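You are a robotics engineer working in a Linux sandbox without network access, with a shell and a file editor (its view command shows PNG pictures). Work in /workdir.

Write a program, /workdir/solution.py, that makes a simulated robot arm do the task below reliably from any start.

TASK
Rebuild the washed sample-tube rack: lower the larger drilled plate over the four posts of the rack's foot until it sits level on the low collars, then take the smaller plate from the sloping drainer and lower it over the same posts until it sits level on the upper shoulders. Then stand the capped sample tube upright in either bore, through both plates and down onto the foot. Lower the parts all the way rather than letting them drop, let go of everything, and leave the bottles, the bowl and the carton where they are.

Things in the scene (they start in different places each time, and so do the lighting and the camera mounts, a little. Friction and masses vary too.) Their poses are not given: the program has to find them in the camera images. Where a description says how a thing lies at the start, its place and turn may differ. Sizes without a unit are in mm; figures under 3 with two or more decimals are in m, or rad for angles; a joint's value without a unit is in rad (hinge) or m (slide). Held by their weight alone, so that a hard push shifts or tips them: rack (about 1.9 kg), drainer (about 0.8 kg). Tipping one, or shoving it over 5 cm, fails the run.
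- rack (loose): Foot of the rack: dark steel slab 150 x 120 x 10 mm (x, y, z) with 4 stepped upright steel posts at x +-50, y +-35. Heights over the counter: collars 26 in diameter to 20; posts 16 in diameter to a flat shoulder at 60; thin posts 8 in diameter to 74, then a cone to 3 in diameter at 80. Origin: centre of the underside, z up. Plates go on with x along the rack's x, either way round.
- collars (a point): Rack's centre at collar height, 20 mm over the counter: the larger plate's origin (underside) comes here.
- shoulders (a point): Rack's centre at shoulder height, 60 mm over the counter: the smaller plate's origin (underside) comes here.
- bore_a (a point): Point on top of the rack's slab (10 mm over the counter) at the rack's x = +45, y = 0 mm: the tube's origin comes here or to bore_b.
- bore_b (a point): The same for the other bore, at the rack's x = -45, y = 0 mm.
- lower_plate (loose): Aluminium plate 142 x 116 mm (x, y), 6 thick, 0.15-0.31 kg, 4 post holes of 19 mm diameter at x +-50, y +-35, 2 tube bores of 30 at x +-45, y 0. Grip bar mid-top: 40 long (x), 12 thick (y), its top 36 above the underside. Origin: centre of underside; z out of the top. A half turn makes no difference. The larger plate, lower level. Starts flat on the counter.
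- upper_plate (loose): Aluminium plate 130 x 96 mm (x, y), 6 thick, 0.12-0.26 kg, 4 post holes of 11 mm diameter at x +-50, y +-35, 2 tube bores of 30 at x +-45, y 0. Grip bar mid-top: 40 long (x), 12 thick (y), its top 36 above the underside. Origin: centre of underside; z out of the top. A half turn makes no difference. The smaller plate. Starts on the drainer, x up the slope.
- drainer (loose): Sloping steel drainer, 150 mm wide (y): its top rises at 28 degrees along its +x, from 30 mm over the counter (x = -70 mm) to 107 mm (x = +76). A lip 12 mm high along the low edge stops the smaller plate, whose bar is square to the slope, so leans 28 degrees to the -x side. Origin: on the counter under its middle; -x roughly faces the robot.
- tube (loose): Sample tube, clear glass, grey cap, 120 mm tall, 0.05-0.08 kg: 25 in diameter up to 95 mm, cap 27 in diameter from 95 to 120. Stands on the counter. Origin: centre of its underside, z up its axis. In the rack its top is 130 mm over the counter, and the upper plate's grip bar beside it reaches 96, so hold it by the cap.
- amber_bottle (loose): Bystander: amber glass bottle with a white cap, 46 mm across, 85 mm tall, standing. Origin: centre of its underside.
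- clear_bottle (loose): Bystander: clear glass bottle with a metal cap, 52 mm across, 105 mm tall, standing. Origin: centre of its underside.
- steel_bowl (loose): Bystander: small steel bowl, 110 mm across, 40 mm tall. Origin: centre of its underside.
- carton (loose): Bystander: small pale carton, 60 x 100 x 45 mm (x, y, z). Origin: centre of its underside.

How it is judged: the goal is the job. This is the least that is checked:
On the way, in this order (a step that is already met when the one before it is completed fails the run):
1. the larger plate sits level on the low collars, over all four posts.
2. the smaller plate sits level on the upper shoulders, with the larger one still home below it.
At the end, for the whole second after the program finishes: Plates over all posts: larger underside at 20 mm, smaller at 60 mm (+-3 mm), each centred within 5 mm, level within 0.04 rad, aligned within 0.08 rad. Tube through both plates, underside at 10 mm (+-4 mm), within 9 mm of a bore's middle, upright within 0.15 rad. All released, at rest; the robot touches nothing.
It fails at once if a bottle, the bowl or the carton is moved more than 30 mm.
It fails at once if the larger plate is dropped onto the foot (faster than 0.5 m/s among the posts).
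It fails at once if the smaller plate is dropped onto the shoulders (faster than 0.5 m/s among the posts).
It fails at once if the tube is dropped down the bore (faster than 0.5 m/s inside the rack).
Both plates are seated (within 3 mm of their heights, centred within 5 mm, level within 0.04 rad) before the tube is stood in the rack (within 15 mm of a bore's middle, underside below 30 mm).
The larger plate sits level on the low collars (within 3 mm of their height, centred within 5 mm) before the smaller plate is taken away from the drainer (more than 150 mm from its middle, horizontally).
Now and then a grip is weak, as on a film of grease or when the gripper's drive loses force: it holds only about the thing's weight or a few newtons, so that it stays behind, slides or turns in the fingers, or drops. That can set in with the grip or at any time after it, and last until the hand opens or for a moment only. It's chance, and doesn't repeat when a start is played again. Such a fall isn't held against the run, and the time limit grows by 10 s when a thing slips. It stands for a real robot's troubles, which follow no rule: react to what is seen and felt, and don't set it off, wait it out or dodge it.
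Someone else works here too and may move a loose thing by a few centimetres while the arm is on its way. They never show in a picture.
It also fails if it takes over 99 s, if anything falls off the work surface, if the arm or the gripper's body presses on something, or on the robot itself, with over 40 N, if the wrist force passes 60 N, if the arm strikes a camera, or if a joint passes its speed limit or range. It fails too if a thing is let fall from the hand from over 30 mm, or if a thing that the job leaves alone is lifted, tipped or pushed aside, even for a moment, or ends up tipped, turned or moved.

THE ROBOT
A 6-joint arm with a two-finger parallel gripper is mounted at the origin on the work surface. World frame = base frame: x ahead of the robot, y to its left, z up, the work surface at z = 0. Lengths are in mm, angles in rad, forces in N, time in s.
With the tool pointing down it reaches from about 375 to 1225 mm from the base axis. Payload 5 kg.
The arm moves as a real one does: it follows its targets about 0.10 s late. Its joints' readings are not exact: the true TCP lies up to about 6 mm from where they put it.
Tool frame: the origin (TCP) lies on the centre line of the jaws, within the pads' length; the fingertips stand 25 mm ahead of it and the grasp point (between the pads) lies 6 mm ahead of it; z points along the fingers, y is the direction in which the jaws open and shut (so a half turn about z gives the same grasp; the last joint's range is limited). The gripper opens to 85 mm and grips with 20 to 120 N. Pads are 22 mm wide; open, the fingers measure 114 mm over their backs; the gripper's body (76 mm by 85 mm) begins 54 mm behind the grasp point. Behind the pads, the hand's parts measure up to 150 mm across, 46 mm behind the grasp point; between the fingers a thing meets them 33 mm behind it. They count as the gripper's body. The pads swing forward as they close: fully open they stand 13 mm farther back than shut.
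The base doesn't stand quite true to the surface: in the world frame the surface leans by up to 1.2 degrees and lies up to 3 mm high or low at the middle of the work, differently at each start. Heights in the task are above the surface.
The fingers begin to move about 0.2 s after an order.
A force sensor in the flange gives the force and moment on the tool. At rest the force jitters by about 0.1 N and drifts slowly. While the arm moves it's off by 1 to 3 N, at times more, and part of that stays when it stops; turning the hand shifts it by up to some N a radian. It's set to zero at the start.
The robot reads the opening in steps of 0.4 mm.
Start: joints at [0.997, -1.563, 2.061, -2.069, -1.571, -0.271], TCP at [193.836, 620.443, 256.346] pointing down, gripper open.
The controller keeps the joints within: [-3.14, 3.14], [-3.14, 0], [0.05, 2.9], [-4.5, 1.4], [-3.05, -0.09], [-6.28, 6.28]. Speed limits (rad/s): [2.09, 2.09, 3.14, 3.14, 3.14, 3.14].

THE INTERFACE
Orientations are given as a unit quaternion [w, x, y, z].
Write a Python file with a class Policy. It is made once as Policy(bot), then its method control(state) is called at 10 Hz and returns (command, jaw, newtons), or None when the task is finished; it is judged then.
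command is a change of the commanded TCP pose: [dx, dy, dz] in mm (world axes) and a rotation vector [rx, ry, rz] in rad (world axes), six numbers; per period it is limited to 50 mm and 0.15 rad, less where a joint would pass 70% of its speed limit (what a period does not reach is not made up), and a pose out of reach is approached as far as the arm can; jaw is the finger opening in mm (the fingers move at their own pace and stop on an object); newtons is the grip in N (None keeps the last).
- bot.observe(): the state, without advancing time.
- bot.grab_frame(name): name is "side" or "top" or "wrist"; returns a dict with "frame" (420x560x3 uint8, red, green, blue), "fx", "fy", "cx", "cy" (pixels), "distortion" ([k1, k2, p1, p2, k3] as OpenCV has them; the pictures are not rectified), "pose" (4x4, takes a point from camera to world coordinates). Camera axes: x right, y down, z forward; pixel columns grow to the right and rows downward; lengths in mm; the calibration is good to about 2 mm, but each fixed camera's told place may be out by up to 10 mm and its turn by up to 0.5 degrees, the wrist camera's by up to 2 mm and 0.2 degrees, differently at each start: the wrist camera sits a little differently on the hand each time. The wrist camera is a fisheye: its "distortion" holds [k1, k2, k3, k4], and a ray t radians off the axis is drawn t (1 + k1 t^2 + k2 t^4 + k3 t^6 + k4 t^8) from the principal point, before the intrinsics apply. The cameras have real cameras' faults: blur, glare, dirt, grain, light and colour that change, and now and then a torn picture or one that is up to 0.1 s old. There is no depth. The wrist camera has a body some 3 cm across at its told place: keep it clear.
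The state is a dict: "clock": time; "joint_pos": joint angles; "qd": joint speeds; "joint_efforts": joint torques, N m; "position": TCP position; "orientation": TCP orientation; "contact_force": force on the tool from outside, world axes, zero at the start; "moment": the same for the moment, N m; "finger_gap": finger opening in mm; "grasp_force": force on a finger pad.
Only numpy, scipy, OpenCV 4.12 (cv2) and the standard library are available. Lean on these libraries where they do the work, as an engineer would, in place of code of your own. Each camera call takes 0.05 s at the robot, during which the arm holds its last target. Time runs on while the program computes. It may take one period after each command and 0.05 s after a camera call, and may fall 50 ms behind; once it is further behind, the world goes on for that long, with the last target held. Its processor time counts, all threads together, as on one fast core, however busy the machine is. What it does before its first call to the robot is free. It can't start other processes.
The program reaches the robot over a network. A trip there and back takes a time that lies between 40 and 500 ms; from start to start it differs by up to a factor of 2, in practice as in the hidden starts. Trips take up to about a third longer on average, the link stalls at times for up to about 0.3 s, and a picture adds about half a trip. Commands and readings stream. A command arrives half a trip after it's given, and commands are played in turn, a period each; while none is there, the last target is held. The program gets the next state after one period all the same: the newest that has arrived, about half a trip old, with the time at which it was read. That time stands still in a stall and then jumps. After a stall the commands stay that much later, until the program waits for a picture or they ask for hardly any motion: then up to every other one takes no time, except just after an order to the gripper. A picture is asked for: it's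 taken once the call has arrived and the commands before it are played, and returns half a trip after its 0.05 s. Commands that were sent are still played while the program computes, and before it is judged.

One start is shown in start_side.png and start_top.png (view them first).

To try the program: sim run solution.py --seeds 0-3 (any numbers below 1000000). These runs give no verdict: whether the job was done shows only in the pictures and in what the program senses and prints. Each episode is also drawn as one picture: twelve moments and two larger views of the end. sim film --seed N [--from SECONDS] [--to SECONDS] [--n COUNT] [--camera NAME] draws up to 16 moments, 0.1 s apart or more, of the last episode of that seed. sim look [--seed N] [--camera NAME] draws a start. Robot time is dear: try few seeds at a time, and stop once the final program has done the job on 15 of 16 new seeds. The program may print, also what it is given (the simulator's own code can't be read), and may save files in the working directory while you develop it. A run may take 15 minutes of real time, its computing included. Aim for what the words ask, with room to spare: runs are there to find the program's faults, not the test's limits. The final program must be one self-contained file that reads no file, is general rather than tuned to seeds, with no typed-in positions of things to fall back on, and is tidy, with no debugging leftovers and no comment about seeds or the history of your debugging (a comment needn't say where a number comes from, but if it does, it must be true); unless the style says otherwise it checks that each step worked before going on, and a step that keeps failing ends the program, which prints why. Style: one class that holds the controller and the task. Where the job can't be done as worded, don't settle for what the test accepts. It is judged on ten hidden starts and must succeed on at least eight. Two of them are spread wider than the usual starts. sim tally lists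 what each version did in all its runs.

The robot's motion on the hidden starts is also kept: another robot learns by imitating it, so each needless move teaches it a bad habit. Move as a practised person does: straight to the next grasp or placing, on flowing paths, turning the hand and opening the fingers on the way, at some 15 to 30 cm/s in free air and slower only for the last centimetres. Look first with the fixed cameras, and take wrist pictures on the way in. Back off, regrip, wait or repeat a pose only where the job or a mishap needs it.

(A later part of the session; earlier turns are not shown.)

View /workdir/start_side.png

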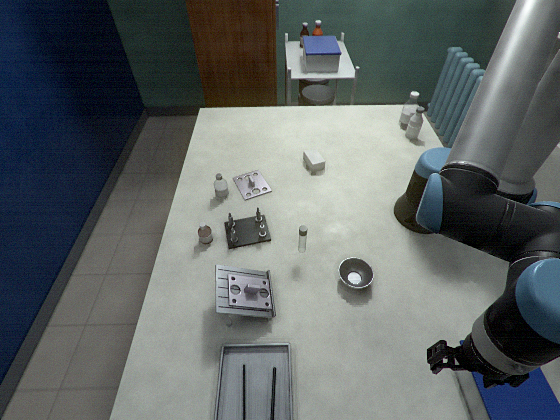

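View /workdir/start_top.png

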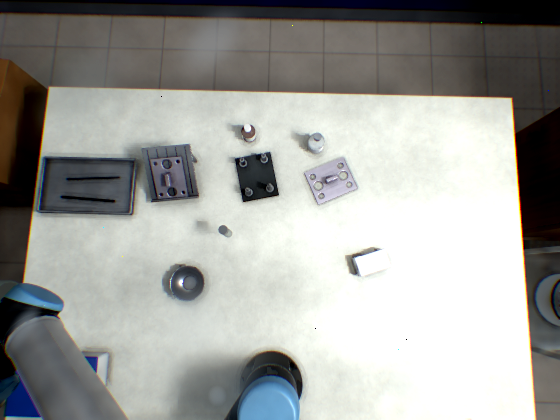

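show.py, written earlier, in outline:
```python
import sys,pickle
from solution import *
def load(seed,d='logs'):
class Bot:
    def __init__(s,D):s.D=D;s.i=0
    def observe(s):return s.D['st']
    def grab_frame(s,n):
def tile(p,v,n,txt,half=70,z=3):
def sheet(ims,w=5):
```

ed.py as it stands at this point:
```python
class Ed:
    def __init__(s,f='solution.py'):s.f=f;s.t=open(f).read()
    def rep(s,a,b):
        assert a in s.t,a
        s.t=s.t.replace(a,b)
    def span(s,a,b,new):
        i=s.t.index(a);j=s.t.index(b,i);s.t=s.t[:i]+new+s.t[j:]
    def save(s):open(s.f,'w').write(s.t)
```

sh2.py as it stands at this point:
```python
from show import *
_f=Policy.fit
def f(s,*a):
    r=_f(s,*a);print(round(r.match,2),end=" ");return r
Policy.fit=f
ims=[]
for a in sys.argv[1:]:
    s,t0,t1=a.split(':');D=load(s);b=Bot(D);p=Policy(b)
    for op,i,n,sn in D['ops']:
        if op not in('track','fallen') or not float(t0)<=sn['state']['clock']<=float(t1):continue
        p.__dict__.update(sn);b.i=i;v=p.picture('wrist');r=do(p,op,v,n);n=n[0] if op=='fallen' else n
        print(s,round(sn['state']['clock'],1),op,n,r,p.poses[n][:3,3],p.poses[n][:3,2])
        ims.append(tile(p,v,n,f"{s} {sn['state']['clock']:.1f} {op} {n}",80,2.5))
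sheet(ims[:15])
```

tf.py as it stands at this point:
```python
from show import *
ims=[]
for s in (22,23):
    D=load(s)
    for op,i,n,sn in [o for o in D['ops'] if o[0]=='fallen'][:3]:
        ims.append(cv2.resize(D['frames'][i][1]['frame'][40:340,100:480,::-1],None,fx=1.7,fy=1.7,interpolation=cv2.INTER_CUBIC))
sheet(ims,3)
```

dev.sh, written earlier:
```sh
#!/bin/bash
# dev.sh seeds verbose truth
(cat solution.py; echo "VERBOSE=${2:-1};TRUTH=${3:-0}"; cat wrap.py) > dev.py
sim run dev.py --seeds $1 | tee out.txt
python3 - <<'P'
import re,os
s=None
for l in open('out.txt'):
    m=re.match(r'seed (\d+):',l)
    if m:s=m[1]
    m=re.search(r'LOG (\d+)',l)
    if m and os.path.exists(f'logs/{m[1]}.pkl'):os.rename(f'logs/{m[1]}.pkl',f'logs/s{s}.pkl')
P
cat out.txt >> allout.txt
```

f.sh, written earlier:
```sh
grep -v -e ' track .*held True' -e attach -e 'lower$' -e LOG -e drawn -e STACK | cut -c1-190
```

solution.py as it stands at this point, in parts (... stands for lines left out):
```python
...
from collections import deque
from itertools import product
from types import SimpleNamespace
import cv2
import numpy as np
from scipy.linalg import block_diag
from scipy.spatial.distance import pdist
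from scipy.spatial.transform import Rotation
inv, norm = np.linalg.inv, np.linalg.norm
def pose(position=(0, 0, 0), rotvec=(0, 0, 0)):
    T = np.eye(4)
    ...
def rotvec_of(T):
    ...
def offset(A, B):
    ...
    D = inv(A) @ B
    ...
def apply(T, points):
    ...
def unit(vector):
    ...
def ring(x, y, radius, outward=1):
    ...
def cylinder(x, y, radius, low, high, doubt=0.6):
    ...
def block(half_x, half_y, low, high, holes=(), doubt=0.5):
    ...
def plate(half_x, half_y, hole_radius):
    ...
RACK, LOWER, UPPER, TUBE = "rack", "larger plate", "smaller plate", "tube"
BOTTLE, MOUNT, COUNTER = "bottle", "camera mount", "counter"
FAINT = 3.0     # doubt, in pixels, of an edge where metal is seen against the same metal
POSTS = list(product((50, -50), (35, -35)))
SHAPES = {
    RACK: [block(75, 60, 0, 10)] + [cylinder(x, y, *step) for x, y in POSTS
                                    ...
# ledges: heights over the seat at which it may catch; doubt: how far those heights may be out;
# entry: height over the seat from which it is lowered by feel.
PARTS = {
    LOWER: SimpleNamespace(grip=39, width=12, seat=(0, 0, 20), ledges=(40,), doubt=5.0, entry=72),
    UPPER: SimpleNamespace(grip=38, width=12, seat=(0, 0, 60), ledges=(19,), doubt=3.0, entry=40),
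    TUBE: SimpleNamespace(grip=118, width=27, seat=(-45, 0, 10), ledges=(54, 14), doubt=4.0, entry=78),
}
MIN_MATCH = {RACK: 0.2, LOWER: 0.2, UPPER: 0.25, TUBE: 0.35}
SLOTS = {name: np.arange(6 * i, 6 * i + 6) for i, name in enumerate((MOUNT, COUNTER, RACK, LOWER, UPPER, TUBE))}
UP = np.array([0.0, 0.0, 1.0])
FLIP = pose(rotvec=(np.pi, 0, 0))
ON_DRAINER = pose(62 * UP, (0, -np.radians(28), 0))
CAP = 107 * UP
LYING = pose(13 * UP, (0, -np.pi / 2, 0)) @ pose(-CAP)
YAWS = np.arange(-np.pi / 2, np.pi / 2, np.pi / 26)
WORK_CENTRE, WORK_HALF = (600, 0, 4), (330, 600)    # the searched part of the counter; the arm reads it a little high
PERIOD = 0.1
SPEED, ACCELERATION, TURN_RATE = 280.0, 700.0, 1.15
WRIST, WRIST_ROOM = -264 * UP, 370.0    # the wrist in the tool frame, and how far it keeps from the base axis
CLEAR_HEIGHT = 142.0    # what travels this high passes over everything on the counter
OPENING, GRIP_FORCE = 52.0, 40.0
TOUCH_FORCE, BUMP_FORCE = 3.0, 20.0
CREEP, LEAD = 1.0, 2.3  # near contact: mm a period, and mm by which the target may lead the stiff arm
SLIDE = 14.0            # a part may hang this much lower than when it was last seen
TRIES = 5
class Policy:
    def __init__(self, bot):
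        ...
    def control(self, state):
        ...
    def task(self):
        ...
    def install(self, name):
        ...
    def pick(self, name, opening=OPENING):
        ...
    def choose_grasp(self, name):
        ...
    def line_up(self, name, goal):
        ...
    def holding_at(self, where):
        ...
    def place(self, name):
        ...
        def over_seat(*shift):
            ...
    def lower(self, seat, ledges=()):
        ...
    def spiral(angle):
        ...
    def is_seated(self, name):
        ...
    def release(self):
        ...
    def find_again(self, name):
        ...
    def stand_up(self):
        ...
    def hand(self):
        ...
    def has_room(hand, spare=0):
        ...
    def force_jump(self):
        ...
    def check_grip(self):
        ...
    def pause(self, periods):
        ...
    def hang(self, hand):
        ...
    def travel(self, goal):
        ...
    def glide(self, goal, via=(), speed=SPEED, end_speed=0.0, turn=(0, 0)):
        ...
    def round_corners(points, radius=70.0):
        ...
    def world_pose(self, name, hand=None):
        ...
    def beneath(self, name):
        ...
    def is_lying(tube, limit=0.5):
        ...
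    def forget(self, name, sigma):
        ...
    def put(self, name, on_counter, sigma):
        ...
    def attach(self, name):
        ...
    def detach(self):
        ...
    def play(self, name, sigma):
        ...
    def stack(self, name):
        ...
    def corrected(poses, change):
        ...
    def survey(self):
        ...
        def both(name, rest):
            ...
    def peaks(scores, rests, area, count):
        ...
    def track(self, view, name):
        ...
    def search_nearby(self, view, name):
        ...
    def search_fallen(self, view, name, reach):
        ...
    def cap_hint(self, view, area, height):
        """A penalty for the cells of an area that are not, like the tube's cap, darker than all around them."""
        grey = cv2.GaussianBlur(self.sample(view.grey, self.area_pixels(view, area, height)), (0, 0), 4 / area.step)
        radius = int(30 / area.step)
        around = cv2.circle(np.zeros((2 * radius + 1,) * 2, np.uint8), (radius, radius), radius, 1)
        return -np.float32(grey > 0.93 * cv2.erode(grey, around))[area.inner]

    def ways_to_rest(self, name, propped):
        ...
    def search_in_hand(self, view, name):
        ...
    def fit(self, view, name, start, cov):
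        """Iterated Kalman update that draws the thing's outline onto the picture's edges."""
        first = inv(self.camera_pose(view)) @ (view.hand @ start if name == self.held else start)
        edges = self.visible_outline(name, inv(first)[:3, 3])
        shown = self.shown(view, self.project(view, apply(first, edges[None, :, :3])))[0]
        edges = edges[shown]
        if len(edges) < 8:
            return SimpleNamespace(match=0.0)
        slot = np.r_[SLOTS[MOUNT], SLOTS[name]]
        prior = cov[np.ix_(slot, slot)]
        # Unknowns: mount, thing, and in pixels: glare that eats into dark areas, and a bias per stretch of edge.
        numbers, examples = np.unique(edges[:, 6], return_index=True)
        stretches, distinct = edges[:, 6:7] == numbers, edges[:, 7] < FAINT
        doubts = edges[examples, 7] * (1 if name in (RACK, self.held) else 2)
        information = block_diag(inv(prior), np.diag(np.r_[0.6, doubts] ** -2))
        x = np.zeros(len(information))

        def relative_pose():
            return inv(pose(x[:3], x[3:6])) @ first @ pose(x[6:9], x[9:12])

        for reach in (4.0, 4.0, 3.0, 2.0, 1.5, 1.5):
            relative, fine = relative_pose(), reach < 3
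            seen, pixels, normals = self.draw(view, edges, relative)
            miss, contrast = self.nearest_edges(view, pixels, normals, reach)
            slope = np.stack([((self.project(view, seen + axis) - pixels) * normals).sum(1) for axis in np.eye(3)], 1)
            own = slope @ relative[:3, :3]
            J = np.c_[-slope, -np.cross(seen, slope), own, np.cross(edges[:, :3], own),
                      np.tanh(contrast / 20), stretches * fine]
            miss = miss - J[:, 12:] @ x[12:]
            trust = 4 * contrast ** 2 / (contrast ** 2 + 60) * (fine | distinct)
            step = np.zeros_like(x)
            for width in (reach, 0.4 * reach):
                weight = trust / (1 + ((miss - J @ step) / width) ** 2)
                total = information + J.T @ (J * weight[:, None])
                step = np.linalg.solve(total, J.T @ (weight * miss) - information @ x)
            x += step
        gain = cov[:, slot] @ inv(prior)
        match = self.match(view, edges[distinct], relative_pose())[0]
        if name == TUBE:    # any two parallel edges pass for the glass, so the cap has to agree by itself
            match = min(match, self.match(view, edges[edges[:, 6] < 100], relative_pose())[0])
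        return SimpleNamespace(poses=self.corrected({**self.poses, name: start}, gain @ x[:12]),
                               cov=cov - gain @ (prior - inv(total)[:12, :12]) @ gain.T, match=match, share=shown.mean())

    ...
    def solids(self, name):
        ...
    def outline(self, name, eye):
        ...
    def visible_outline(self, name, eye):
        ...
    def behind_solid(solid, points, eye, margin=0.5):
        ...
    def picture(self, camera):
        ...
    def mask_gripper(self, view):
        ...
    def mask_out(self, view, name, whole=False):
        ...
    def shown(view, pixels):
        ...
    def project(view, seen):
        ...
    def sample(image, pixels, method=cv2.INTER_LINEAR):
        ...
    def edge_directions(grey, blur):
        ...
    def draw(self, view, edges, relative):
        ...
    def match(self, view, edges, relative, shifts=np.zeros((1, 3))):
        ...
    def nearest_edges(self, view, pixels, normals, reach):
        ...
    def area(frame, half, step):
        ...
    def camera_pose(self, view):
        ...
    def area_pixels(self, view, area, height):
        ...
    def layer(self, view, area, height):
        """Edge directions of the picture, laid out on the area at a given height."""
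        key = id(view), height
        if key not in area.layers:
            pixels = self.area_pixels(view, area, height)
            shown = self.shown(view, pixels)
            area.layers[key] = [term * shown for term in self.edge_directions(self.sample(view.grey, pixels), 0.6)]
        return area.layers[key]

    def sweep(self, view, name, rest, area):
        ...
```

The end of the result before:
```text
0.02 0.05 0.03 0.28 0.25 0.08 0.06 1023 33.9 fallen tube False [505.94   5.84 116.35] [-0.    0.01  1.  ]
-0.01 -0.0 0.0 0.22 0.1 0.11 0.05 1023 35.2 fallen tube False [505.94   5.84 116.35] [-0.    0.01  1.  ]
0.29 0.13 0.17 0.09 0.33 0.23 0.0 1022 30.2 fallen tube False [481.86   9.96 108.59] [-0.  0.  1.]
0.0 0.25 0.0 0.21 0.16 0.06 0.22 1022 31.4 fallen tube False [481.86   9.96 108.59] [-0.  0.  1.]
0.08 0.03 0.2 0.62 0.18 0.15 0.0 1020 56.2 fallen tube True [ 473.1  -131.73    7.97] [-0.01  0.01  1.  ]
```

```bash
cd /workdir; cat > tl.py <<'E'
from show import *
ims=[]
for s in sys.argv[1:]:
  D=load(s);b=Bot(D);p=Policy(b)
  for op,i,n,sn in [o for o in D['ops'] if o[0]=='fallen' and o[2][0]==TUBE][:2]:
    p.__dict__.update(sn);b.i=i;v=p.picture('wrist');p.mask_out(v,RACK)
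    area=p.area(p.beneath(TUBE),(250,250),2.8);rests=p.ways_to_rest(TUBE,0)[1][0]
    h=p.cap_hint(v,area,13);S=[p.sweep(v,TUBE,r,area) for r in rests]
    for sc,w in p.peaks([x+h for x in S],rests,area,3):print(round(sc,2),apply(area.frame@w,CAP),w[:3,2])
    g=p.sample(v.grey,p.area_pixels(v,area,13))[area.inner]
    for im in (g,(h+1)*255,np.max(S,0)*500):ims.append(cv2.resize(np.clip(im,0,255).astype(np.uint8),None,fx=3,fy=3))
sheet(ims,3)
E
python3 tl.py 1023
```

View /workdir/m.png

```text
0.21 [ 621.14 -213.68   24.35] [0.44 0.9  0.  ]
0.21 [705.16 127.9   20.63] [-0.89 -0.46  0.  ]
0.18 [ 744.34 -154.88   24.18] [1.   0.04 0.  ]
0.2 [ 341.14 -233.28   23.38] [0.33 0.95 0.  ]
0.19 [738.76 141.9   20.6 ] [ 0.7  -0.72  0.  ]
0.18 [ 747.14 -152.08   24.15] [0.9  0.44 0.  ]
```

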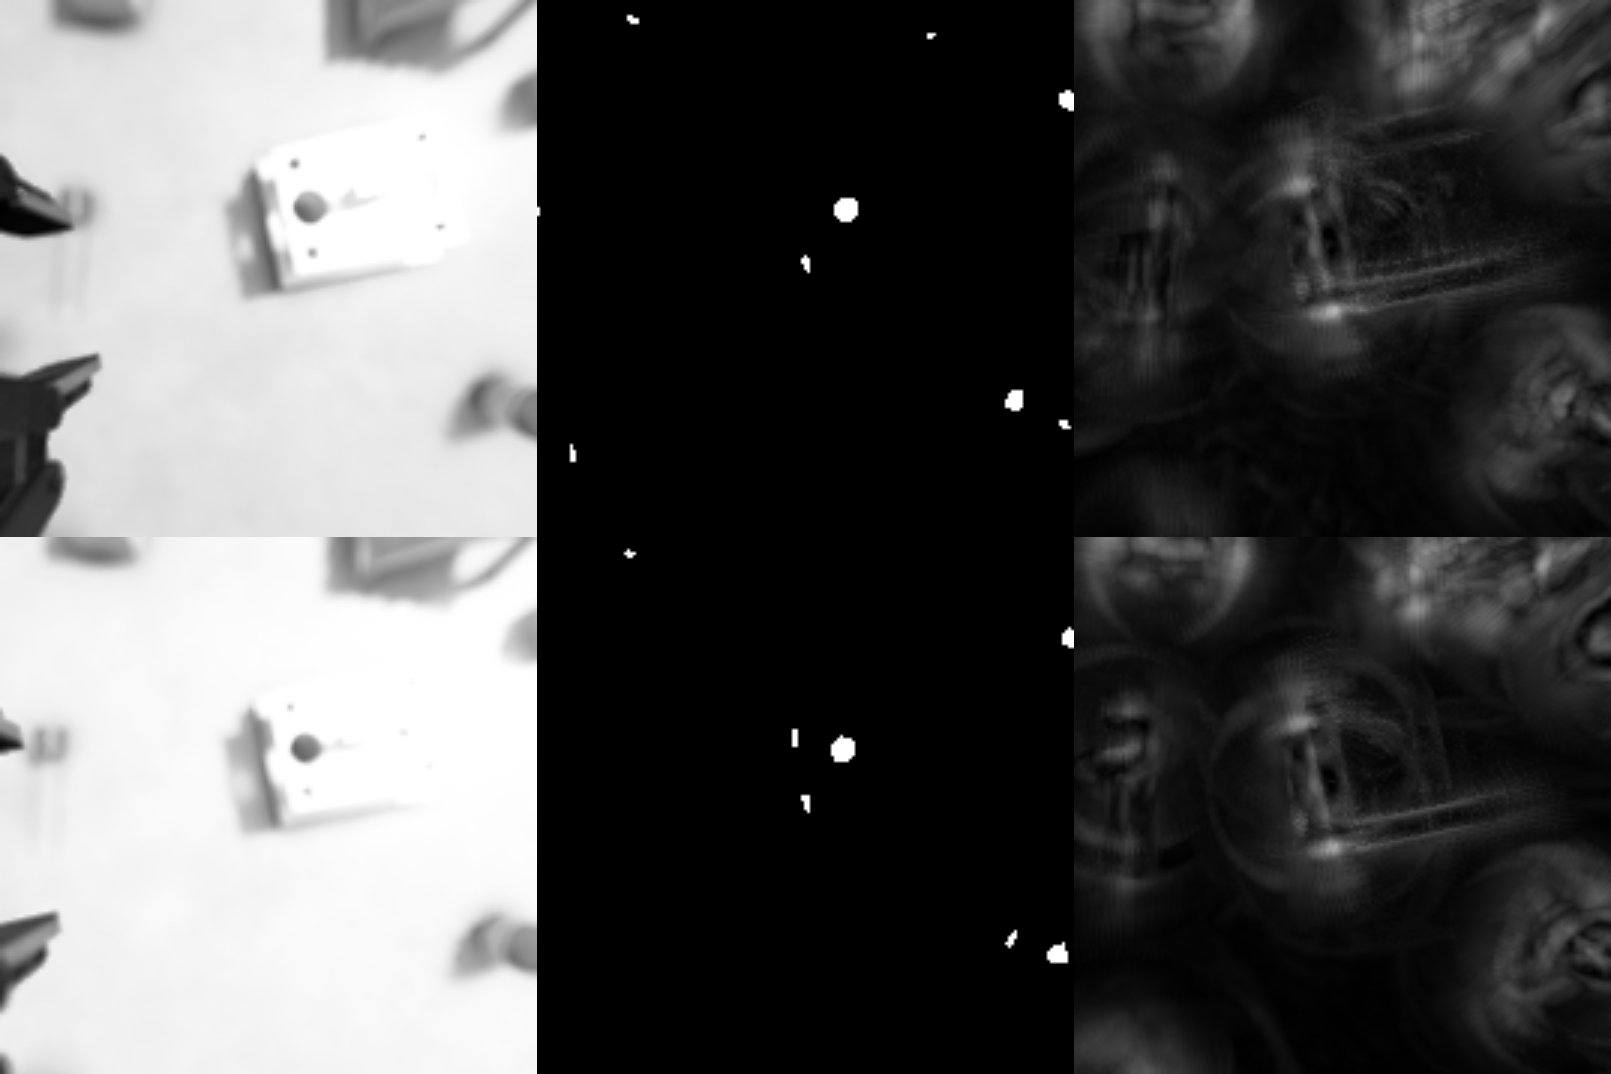

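```bash
cd /workdir; python3 - <<'E'
from ed import Ed
e=Ed()
e.rep("        grey = cv2.GaussianBlur(self.sample(view.grey, self.area_pixels(view, area, height)), (0, 0), 4 / area.step)\n","        pixels = self.area_pixels(view, area, height)\n        grey = cv2.GaussianBlur(self.sample(view.grey, pixels), (0, 0), 4 / area.step)\n        grey[~self.shown(view, pixels)] = 255\n")
e.save()
E
cp wrap.py wrap0.py; cat >> wrap.py <<'E'
    def task(s):
        s.survey();yield from s.pick(TUBE)
        T=s.world_pose(TUBE);a=np.arctan2(*(T[:2,3]-s.poses[RACK][:2,3])[::-1]);a=np.sign(a)*1.7
        yield from s.glide(s.holding_at(pose(T[:3,3]+8*UP,.4*np.array([-np.sin(a),np.cos(a),0]))@pose(rotvec=rotvec_of(T))))
        s.jaw=85
        for _ in range(6):yield
        s.detach();yield from s.glide(pose(60*UP)@s.target)
        yield from s.find_again(TUBE)
        yield from s.install(TUBE)
E
./dev.sh 6-7 1 0 | sh f.sh;  python3 sh2.py 6:8:99 7:8:99 >/dev/null
```

View /workdir/m.png

```text
seed 6: ran (12.71 s, 0.83 s of it while the program computed)
  peaks (forces smoothed over 0.04 s; joint_speed as a share of its limit): {'wrist_N': 11.16, 'joint_speed': 0.33}
  printed:
    4.2 track tube  True [0.59 0.6 ] [ 2.14  2.31 -1.01] [-0.15  0.04 -2.93] 0.02s
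    5.2 track tube  True [0.64 0.63] [0.19 0.49 0.49] [ 0.25 -0.18 -3.04] 0.02s
    8.6 FALLEN tube 160 False [0.29 0.25 0.14 0.04] [546.32 -15.19  11.47] [-0.05 -0.38  0.92] 0.11s
    9.8 FALLEN tube 400 False [0.34 0.3  0.17 0.11] [546.32 -15.19  11.47] [-0.05 -0.38  0.92] 0.17s
    11.1 FALLEN tube 160 False [0.28 0.24 0.13 0.02] [546.32 -15.19  11.47] [-0.05 -0.38  0.92] 0.10s
    Stopped: cannot find the tube
seed 7: ran (13.49 s, 0.81 s of it while the program computed)
  peaks (forces smoothed over 0.04 s; joint_speed as a share of its limit): {'wrist_N': 12.85, 'joint_speed': 0.34}
  printed:
    4.3 track tube  True [0.62 0.62] [ 3.47  2.71 -0.78] [ 0.22  0.   -3.4 ] 0.02s
    5.2 track tube  True [0.62 0.62] [-0.5   0.09 -0.8 ] [ 0.13  0.03 -3.73] 0.02s
    8.6 FALLEN tube 160 False [0.35 0.34 0.24 0.05] [487.46 -60.24  10.42] [-0.05 -0.39  0.92] 0.11s
    9.9 FALLEN tube 400 True [0.36 0.28 0.26 0.14] [649.37  16.2    3.01] [ 0.   -0.01  1.  ] 0.16s
    11.6 FALLEN tube 160 False [0.27 0.25 0.22 0.19] [649.37  16.2    3.01] [ 0.   -0.01  1.  ] 0.11s
    Stopped: cannot find the tube
2 run
```

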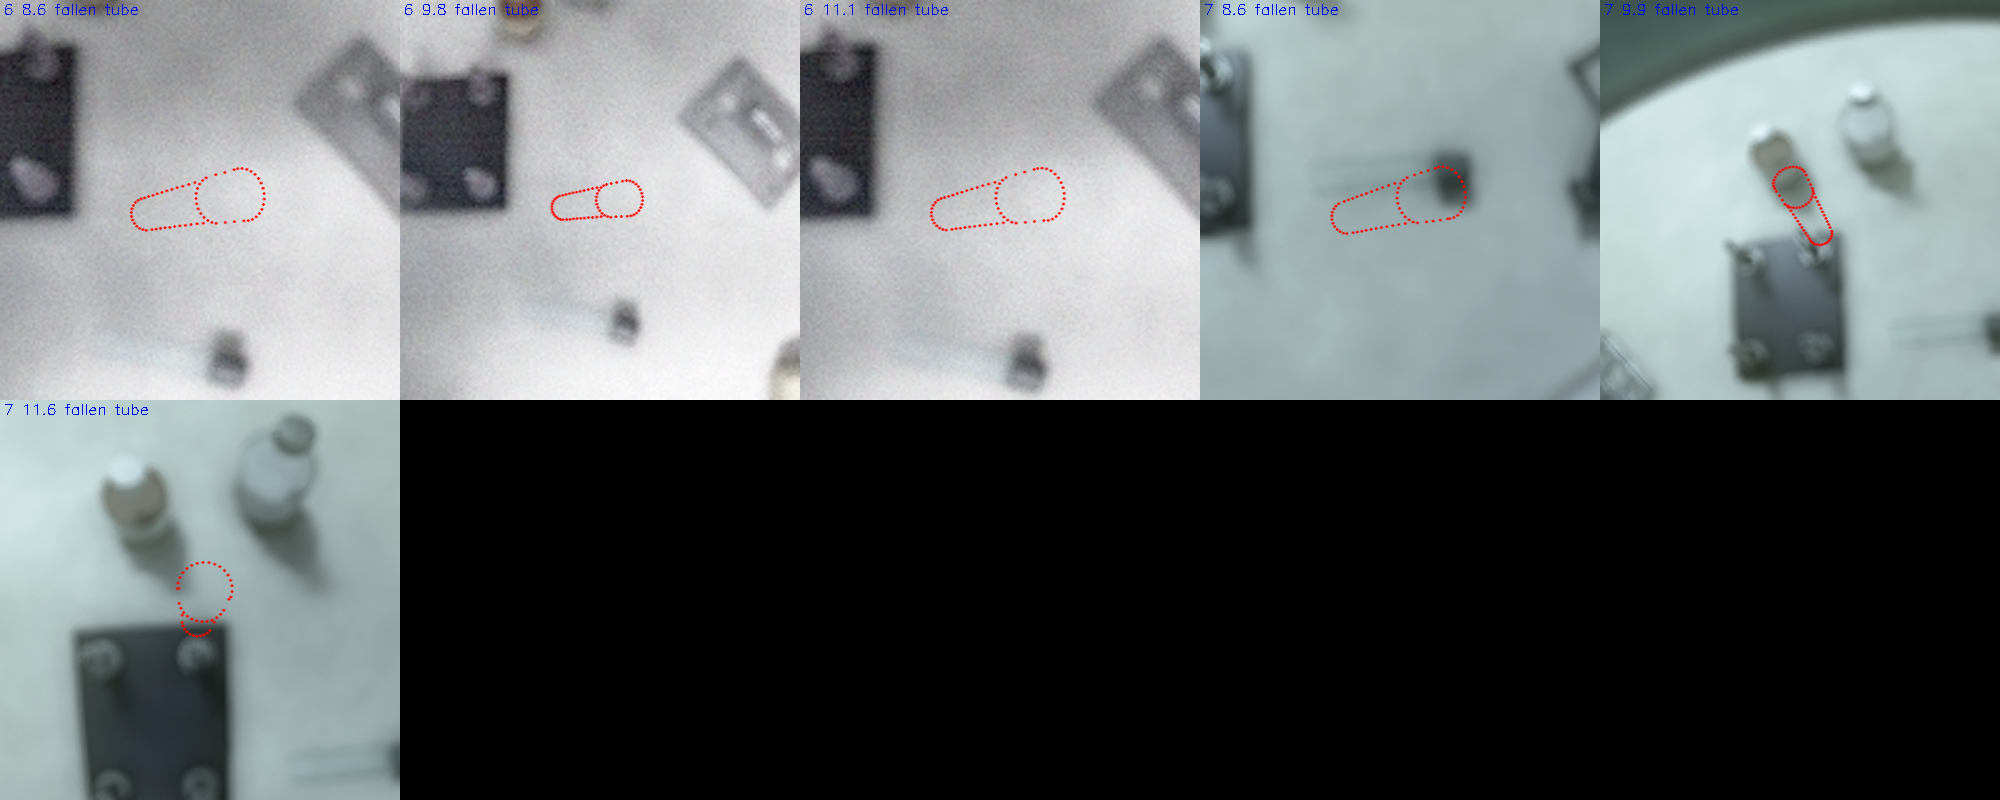

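```bash
cd /workdir; python3 - <<'E'
from ed import Ed
e=Ed()
e.rep('''            match = min(match, self.match(view, edges[edges[:, 6] < 100], relative_pose())[0])
''','''            match = min(match, self.match(view, edges[edges[:, 6] < 100], relative_pose())[0])
            if self.is_lying(start):    # on its side it shows far more faintly
                match *= 1.8
''')
e.rep("TUBE: 0.35}","TUBE: 0.38}")
e.save()
E
python3 sh2.py 6:8:99 7:8:10 1023:33:36 1022:30:32
```

View /workdir/m.png

```text
0.04 -0.0 -0.08 0.29 0.14 0.46 0.06 6 8.6 fallen tube True [423.18  32.5   16.87] [ 0.06 -1.   -0.  ]
0.02 -0.02 -0.03 0.34 0.11 0.54 0.31 6 9.8 fallen tube True [436.51  33.43  17.07] [-0.08 -1.   -0.  ]
0.02 -0.01 -0.06 0.28 0.13 0.44 -0.02 6 11.1 fallen tube True [415.75  32.78  14.71] [ 0.02 -1.   -0.  ]
0.01 0.03 0.02 0.24 0.34 0.63 0.08 7 8.6 fallen tube True [523.01 -39.53  17.15] [-0.12 -0.99 -0.  ]
0.03 -0.01 0.14 0.28 0.36 0.48 0.12 7 9.9 fallen tube True [500.22 -39.95  16.17] [ 0.11 -0.99 -0.  ]
0.02 0.05 0.03 0.28 0.25 0.04 0.22 1023 33.9 fallen tube False [505.94   5.84 116.35] [-0.    0.01  1.  ]
-0.01 -0.0 0.0 0.22 0.15 0.2 0.1 1023 35.2 fallen tube False [505.94   5.84 116.35] [-0.    0.01  1.  ]
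0.29 0.13 0.17 0.09 0.31 0.41 0.0 1022 30.2 fallen tube True [498.07  55.62  15.39] [ 0.93 -0.36  0.  ]
0.0 0.25 0.0 0.21 0.16 0.1 0.39 1022 31.4 fallen tube True [914.25  15.86  16.15] [-0.27 -0.96  0.01]
```

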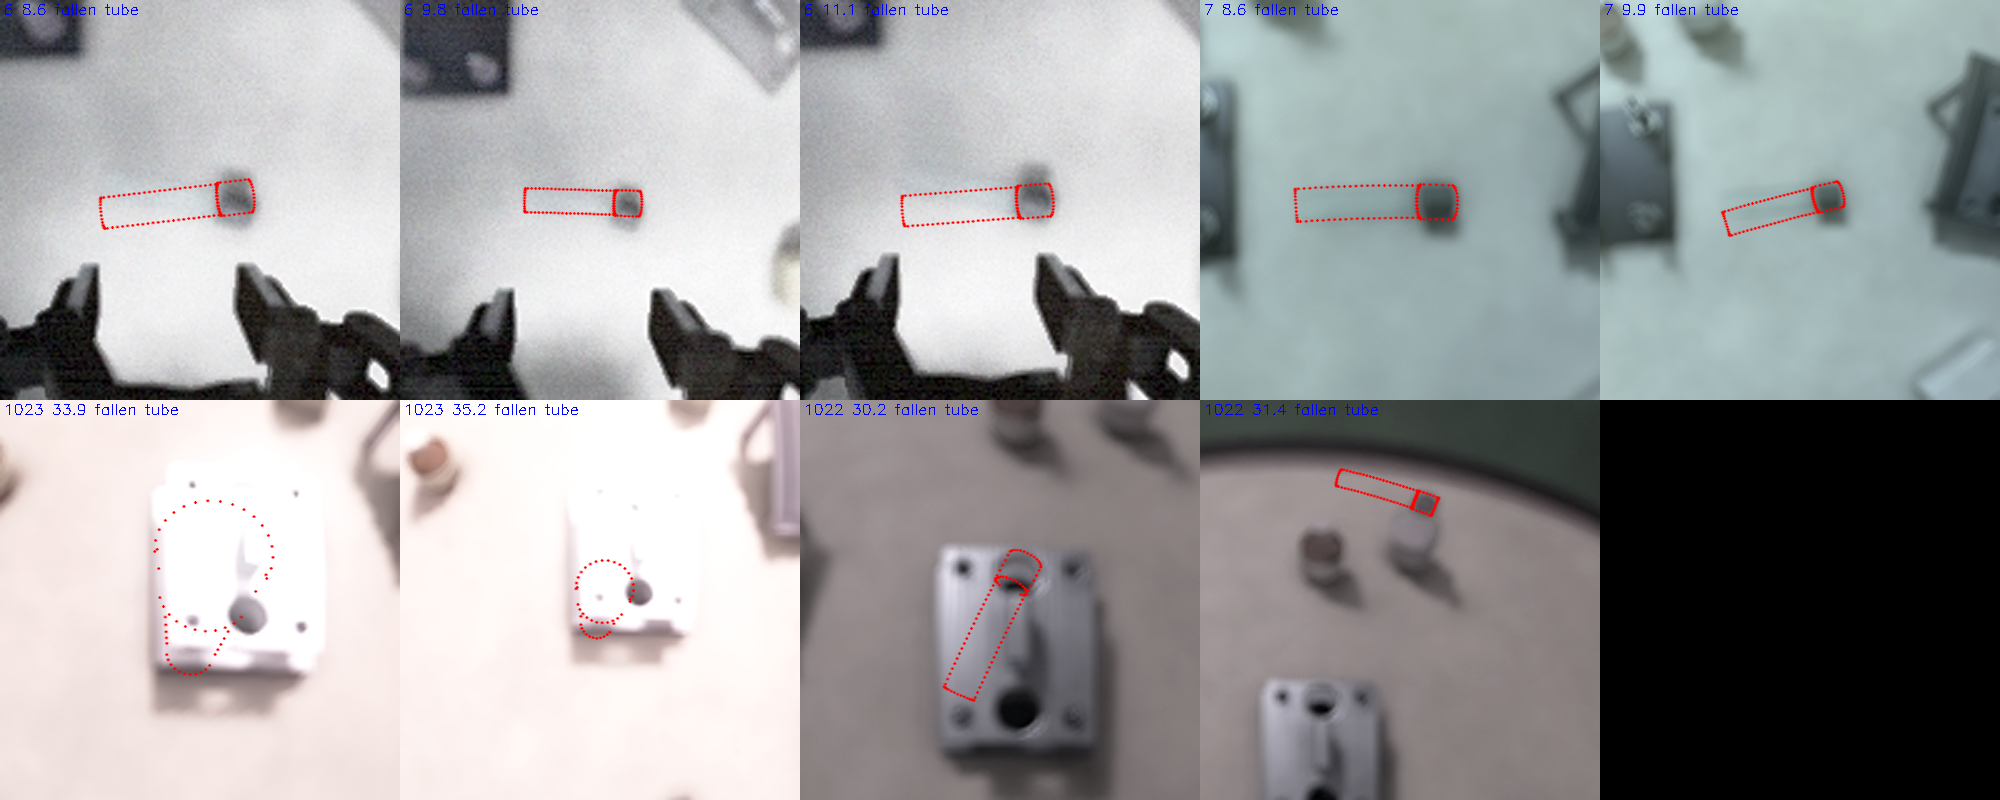

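```bash
cd /workdir; sed -i 's/match \*= 1.8/match *= 1.6/' solution.py; ./dev.sh 6-7 1 0 | sh f.sh;  python3 sh2.py 6:9:22 7:9:22 >/dev/null
```

View /workdir/m.png

```text
seed 6: ran (53.03 s, 1.27 s of it while the program computed)
  peaks (forces smoothed over 0.04 s; joint_speed as a share of its limit): {'wrist_N': 24.1, 'joint_speed': 0.57}
  printed:
    4.1 track tube  True [0.59 0.6 ] [ 2.14  2.31 -1.01] [-0.15  0.04 -2.93] 0.02s
    5.2 track tube  True [0.64 0.63] [0.19 0.49 0.49] [ 0.25 -0.18 -3.04] 0.02s
    8.6 FALLEN tube 160 True [0.41 0.29 0.14 0.05] [423.18  32.5   16.87] [ 0.06 -1.   -0.  ] 0.10s
    10.8 track tube  False [0.34 0.23] [0. 0. 0.] [ 0. -0. -0.] 0.02s
    11.1 track tube  False [0.35 0.32] [0. 0. 0.] [ 0. -0. -0.] 0.02s
    11.3 track tube  False [0.3  0.28] [0. 0. 0.] [ 0. -0. -0.] 0.02s
    At 11.3 s: cannot make out the tube
    13.6 FALLEN tube 160 True [0.54 0.26 0.24 0.07] [556.12  39.63  17.24] [0.08 1.   0.  ] 0.10s
    17.1 track tube  False [ 0.03 -0.  ] [ 0. -0. -0.] [-0. -0.  0.] 0.02s
    17.5 track tube  False [ 0.15 -0.07] [ 0. -0. -0.] [-0. -0.  0.] 0.03s
    17.8 track tube  False [ 0.2  -0.09] [ 0. -0. -0.] [-0. -0.  0.] 0.02s
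    At 17.8 s: cannot make out the tube
    20.1 FALLEN tube 160 False [0.36 0.25 0.18 0.09] [556.12  39.63  17.24] [0.08 1.   0.  ] 0.11s
    21.4 FALLEN tube 400 False [0.3  0.26 0.18 0.17] [556.12  39.63  17.24] [0.08 1.   0.  ] 0.18s
    22.8 FALLEN tube 160 True [0.4  0.24 0.16 0.11] [ 439.19 -182.03   16.96] [-0.09  1.    0.  ] 0.11s
    24.4 track tube  True [0.4  0.26] [  3.13 -22.43   4.1 ] [-7.72 -0.18  0.22] 0.02s
    25.3 track tube  True [0.39 0.31] [ 1.17 -3.36  5.8 ] [-0.16  0.02  0.09] 0.02s
    33.3 lowered in 3.9 spiral 0 touch None
    36.6 track tube  False [0.25 0.03] [-0.  0.  0.] [-0.  0. -0.] 0.02s
    37.0 track tube  False [ 0.36 -0.  ] [-0.  0.  0.] [-0.  0. -0.] 0.02s
    37.2 track tube  False [ 0.35 -0.  ] [-0.  0.  0.] [-0.  0. -0.] 0.02s
    At 37.2 s: cannot make out the tube
    38.6 FALLEN tube 160 False [0.33 0.29 0.09 0.05] [544.   -17.5    6.72] [0. 0. 1.] 0.10s
    39.8 FALLEN tube 400 True [0.48 0.28 0.23 0.13] [546.49 -21.98   6.67] [0. 0. 1.] 0.17s
    41.2 FALLEN tube 160 False [0.38 0.34 0.1  0.05] [546.49 -21.98   6.67] [0. 0. 1.] 0.10s
    At 41.2 s: cannot find the tube
    41.9 FALLEN tube 160 True [0.39 0.36 0.16 0.08] [544.4  -20.57   6.36] [0.   0.01 1.  ] 0.10s
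    43.1 track tube  False [0.35 0.04] [ 0. -0.  0.] [0. 0. 0.] 0.02s
    43.4 track tube  True [0.38 0.01] [16.11 -2.57 -0.07] [-0.03 -0.11 -3.53] 0.02s
    44.2 track tube  True [0.2  0.39] [ 0.37 -1.31 -0.84] [ 0.01 -0.02 -4.17] 0.02s
    46.0 track tube held False [0.32 0.31] [0. 0. 0.] [ 0.  0. -0.] 0.01s
    46.0 track rack  True [0.57 0.57] [9.05 2.33 1.82] [ 0.16 -0.05 -3.76] 0.04s
    51.3 lowered in 4.8 spiral 0 touch -1.5
seed 7: ran (39.13 s, 0.9 s of it while the program computed)
  peaks (forces smoothed over 0.04 s; joint_speed as a share of its limit): {'wrist_N': 28.74, 'joint_speed': 0.5}
  printed:
    4.3 track tube  True [0.62 0.62] [ 3.58  2.68 -0.69] [ 0.21 -0.04 -3.07] 0.02s
    5.2 track tube  True [0.63 0.62] [-0.55  0.03 -1.  ] [ 0.06  0.02 -3.63] 0.03s
    8.6 FALLEN tube 160 True [0.57 0.38 0.33 0.11] [510.89 -38.33  17.96] [-0.1  -0.99 -0.  ] 0.11s
    11.0 track tube  True [0.52 0.46] [  0.82 -21.3   21.11] [-12.22  -0.03  -0.04] 0.02s
    11.9 track tube  True [0.29 0.46] [ 0.58  0.5  -1.07] [-0.29  0.03 -0.04] 0.02s
    22.8 lowered in 6.5 spiral 16.2 touch 11.7
    25.9 track tube  False [0.25 0.26] [ 0. -0.  0.] [ 0. -0.  0.] 0.02s
    26.3 track tube  False [0.24 0.28] [ 0. -0.  0.] [ 0. -0.  0.] 0.02s
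    26.6 track tube  False [0.23 0.27] [ 0. -0.  0.] [ 0. -0.  0.] 0.02s
    At 26.6 s: cannot make out the tube
    27.9 FALLEN tube 160 True [0.5  0.43 0.3  0.11] [436.44 -55.57   5.62] [ 0. -0.  1.] 0.10s
    28.9 track tube  False [ 0.31 -0.12] [0. 0. 0.] [0. 0. 0.] 0.02s
    29.2 track tube  False [ 0.31 -0.1 ] [0. 0. 0.] [0. 0. 0.] 0.02s
    29.5 track tube  False [ 0.32 -0.11] [0. 0. 0.] [0. 0. 0.] 0.02s
    At 29.5 s: cannot make out the tube
    30.6 FALLEN tube 160 True [0.5  0.44 0.09 0.03] [436.53 -55.04   5.42] [-0.   -0.01  1.  ] 0.12s
    31.6 track tube  False [ 0.36 -0.13] [ 0.  0. -0.] [-0. -0.  0.] 0.02s
    31.9 track tube  False [ 0.33 -0.11] [ 0.  0. -0.] [-0. -0.  0.] 0.02s
    32.2 track tube  False [ 0.32 -0.11] [ 0.  0. -0.] [-0. -0.  0.] 0.03s
    At 32.2 s: cannot make out the tube
    33.3 FALLEN tube 160 True [0.49 0.46 0.11 0.03] [436.37 -54.97   5.19] [-0.   -0.01  1.  ] 0.12s
    34.3 track tube  False [ 0.33 -0.13] [ 0. -0. -0.] [-0.  0.  0.] 0.02s
    34.6 track tube  False [ 0.33 -0.11] [ 0. -0. -0.] [-0.  0.  0.] 0.02s
    34.9 track tube  False [ 0.31 -0.11] [ 0. -0. -0.] [-0.  0.  0.] 0.03s
    At 34.9 s: cannot make out the tube
    36.0 FALLEN tube 160 True [0.49 0.47 0.1  0.1 ] [436.8  -54.43   5.1 ] [-0.   -0.01  1.  ] 0.13s
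    37.0 track tube  False [ 0.32 -0.13] [ 0. -0.  0.] [-0. -0. -0.] 0.02s
    37.3 track tube  False [ 0.27 -0.13] [ 0. -0.  0.] [-0. -0. -0.] 0.02s
    37.6 track tube  False [ 0.32 -0.13] [ 0. -0.  0.] [-0. -0. -0.] 0.02s
    At 37.6 s: cannot make out the tube
    Stopped: the tube could not be put in place in 5 tries
2 run
```

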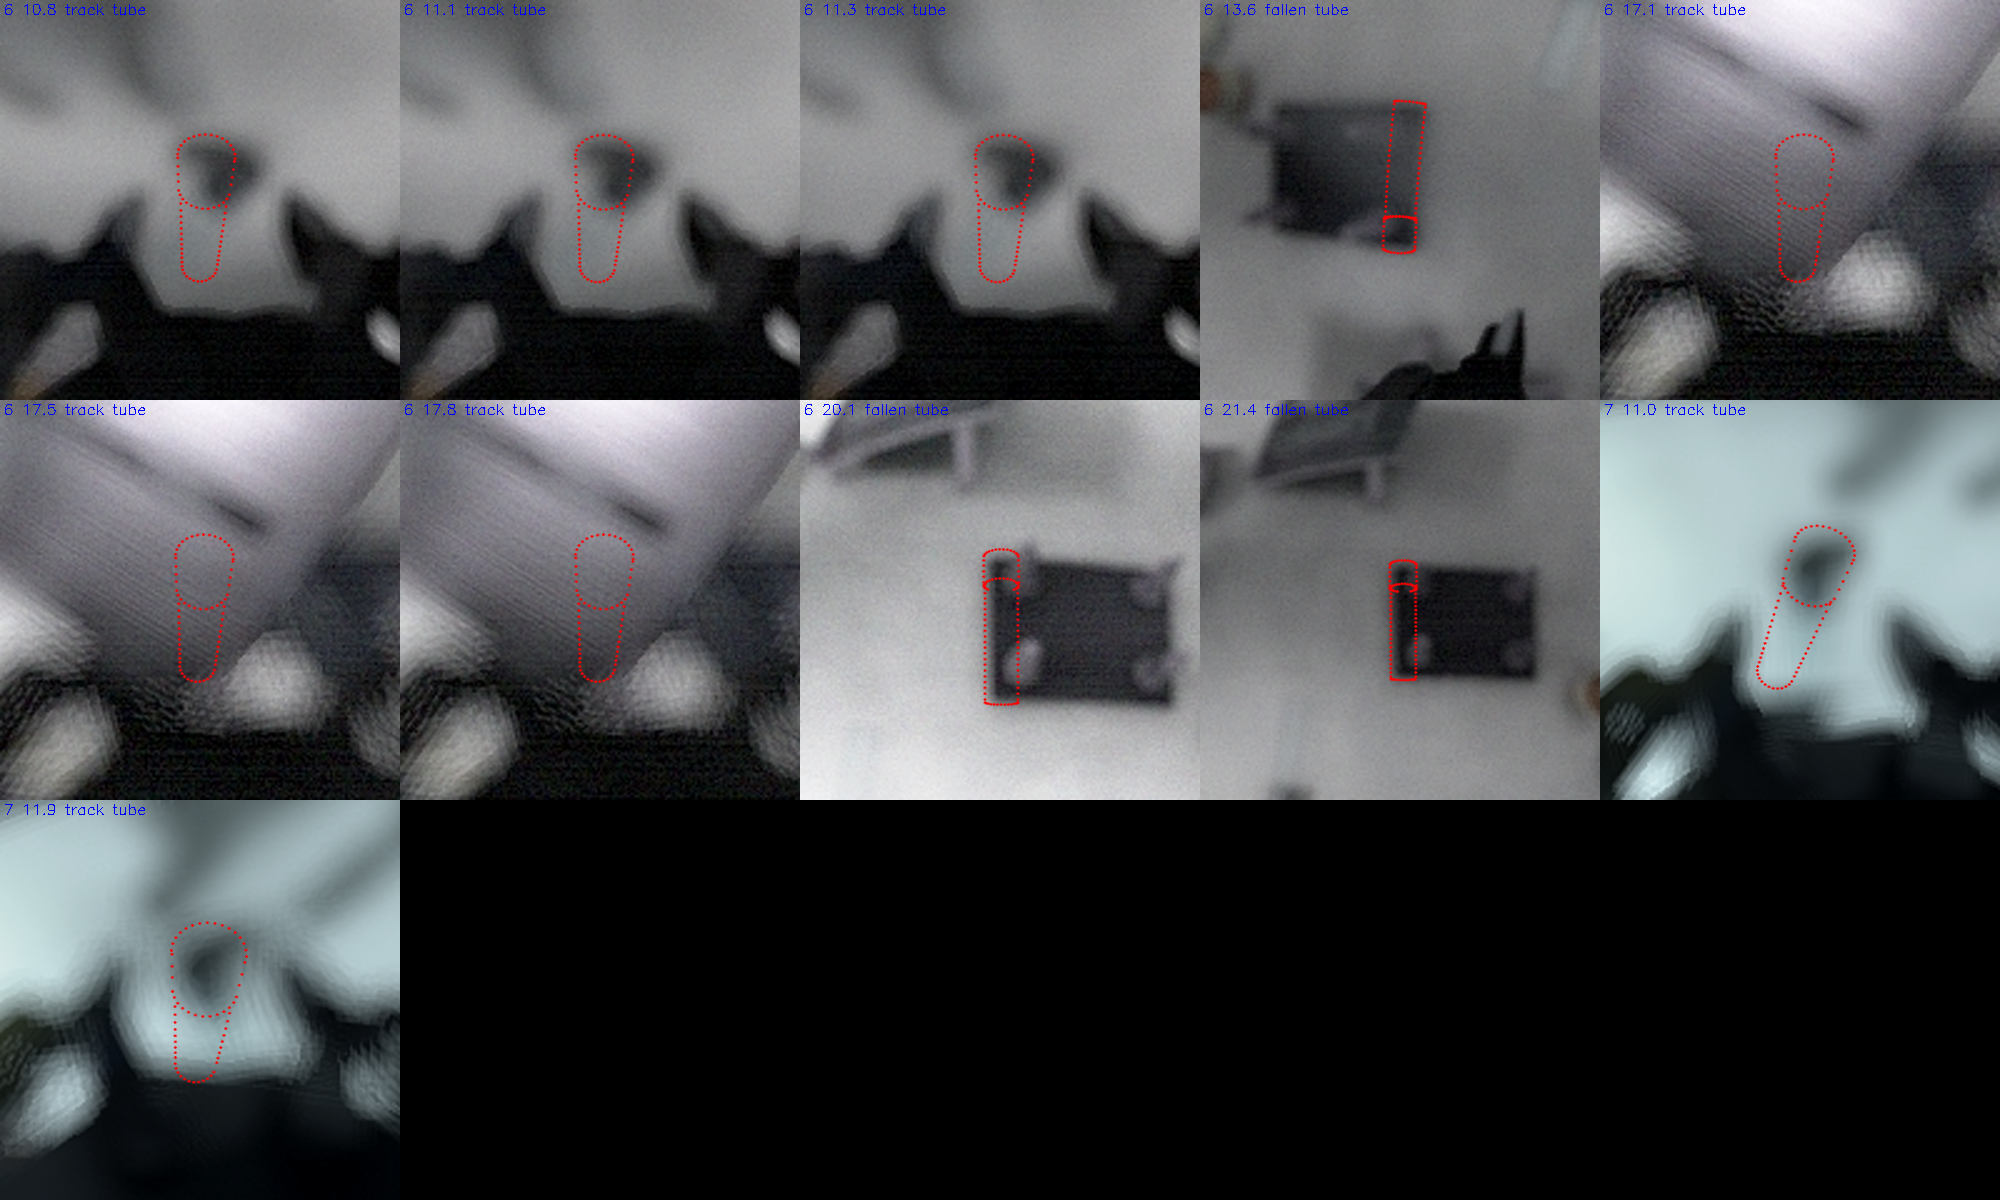

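```bash
cd /workdir; cat > tf.py <<'E'
from show import *
ims=[]
for s,ts in ((6,(4.1,24.4,36.6,43.4)),(7,(4.3,11.0,25.9,28.9))):
    D=load(s)
    for t in ts:
        op,i,n,sn=min([o for o in D['ops'] if o[1]],key=lambda o:abs(o[3]['state']['clock']-t))
        ims.append(D['frames'][i][1]['frame'][:,40:520,::-1])
sheet(ims,4)
E
python3 tf.py
```

View /workdir/m.png

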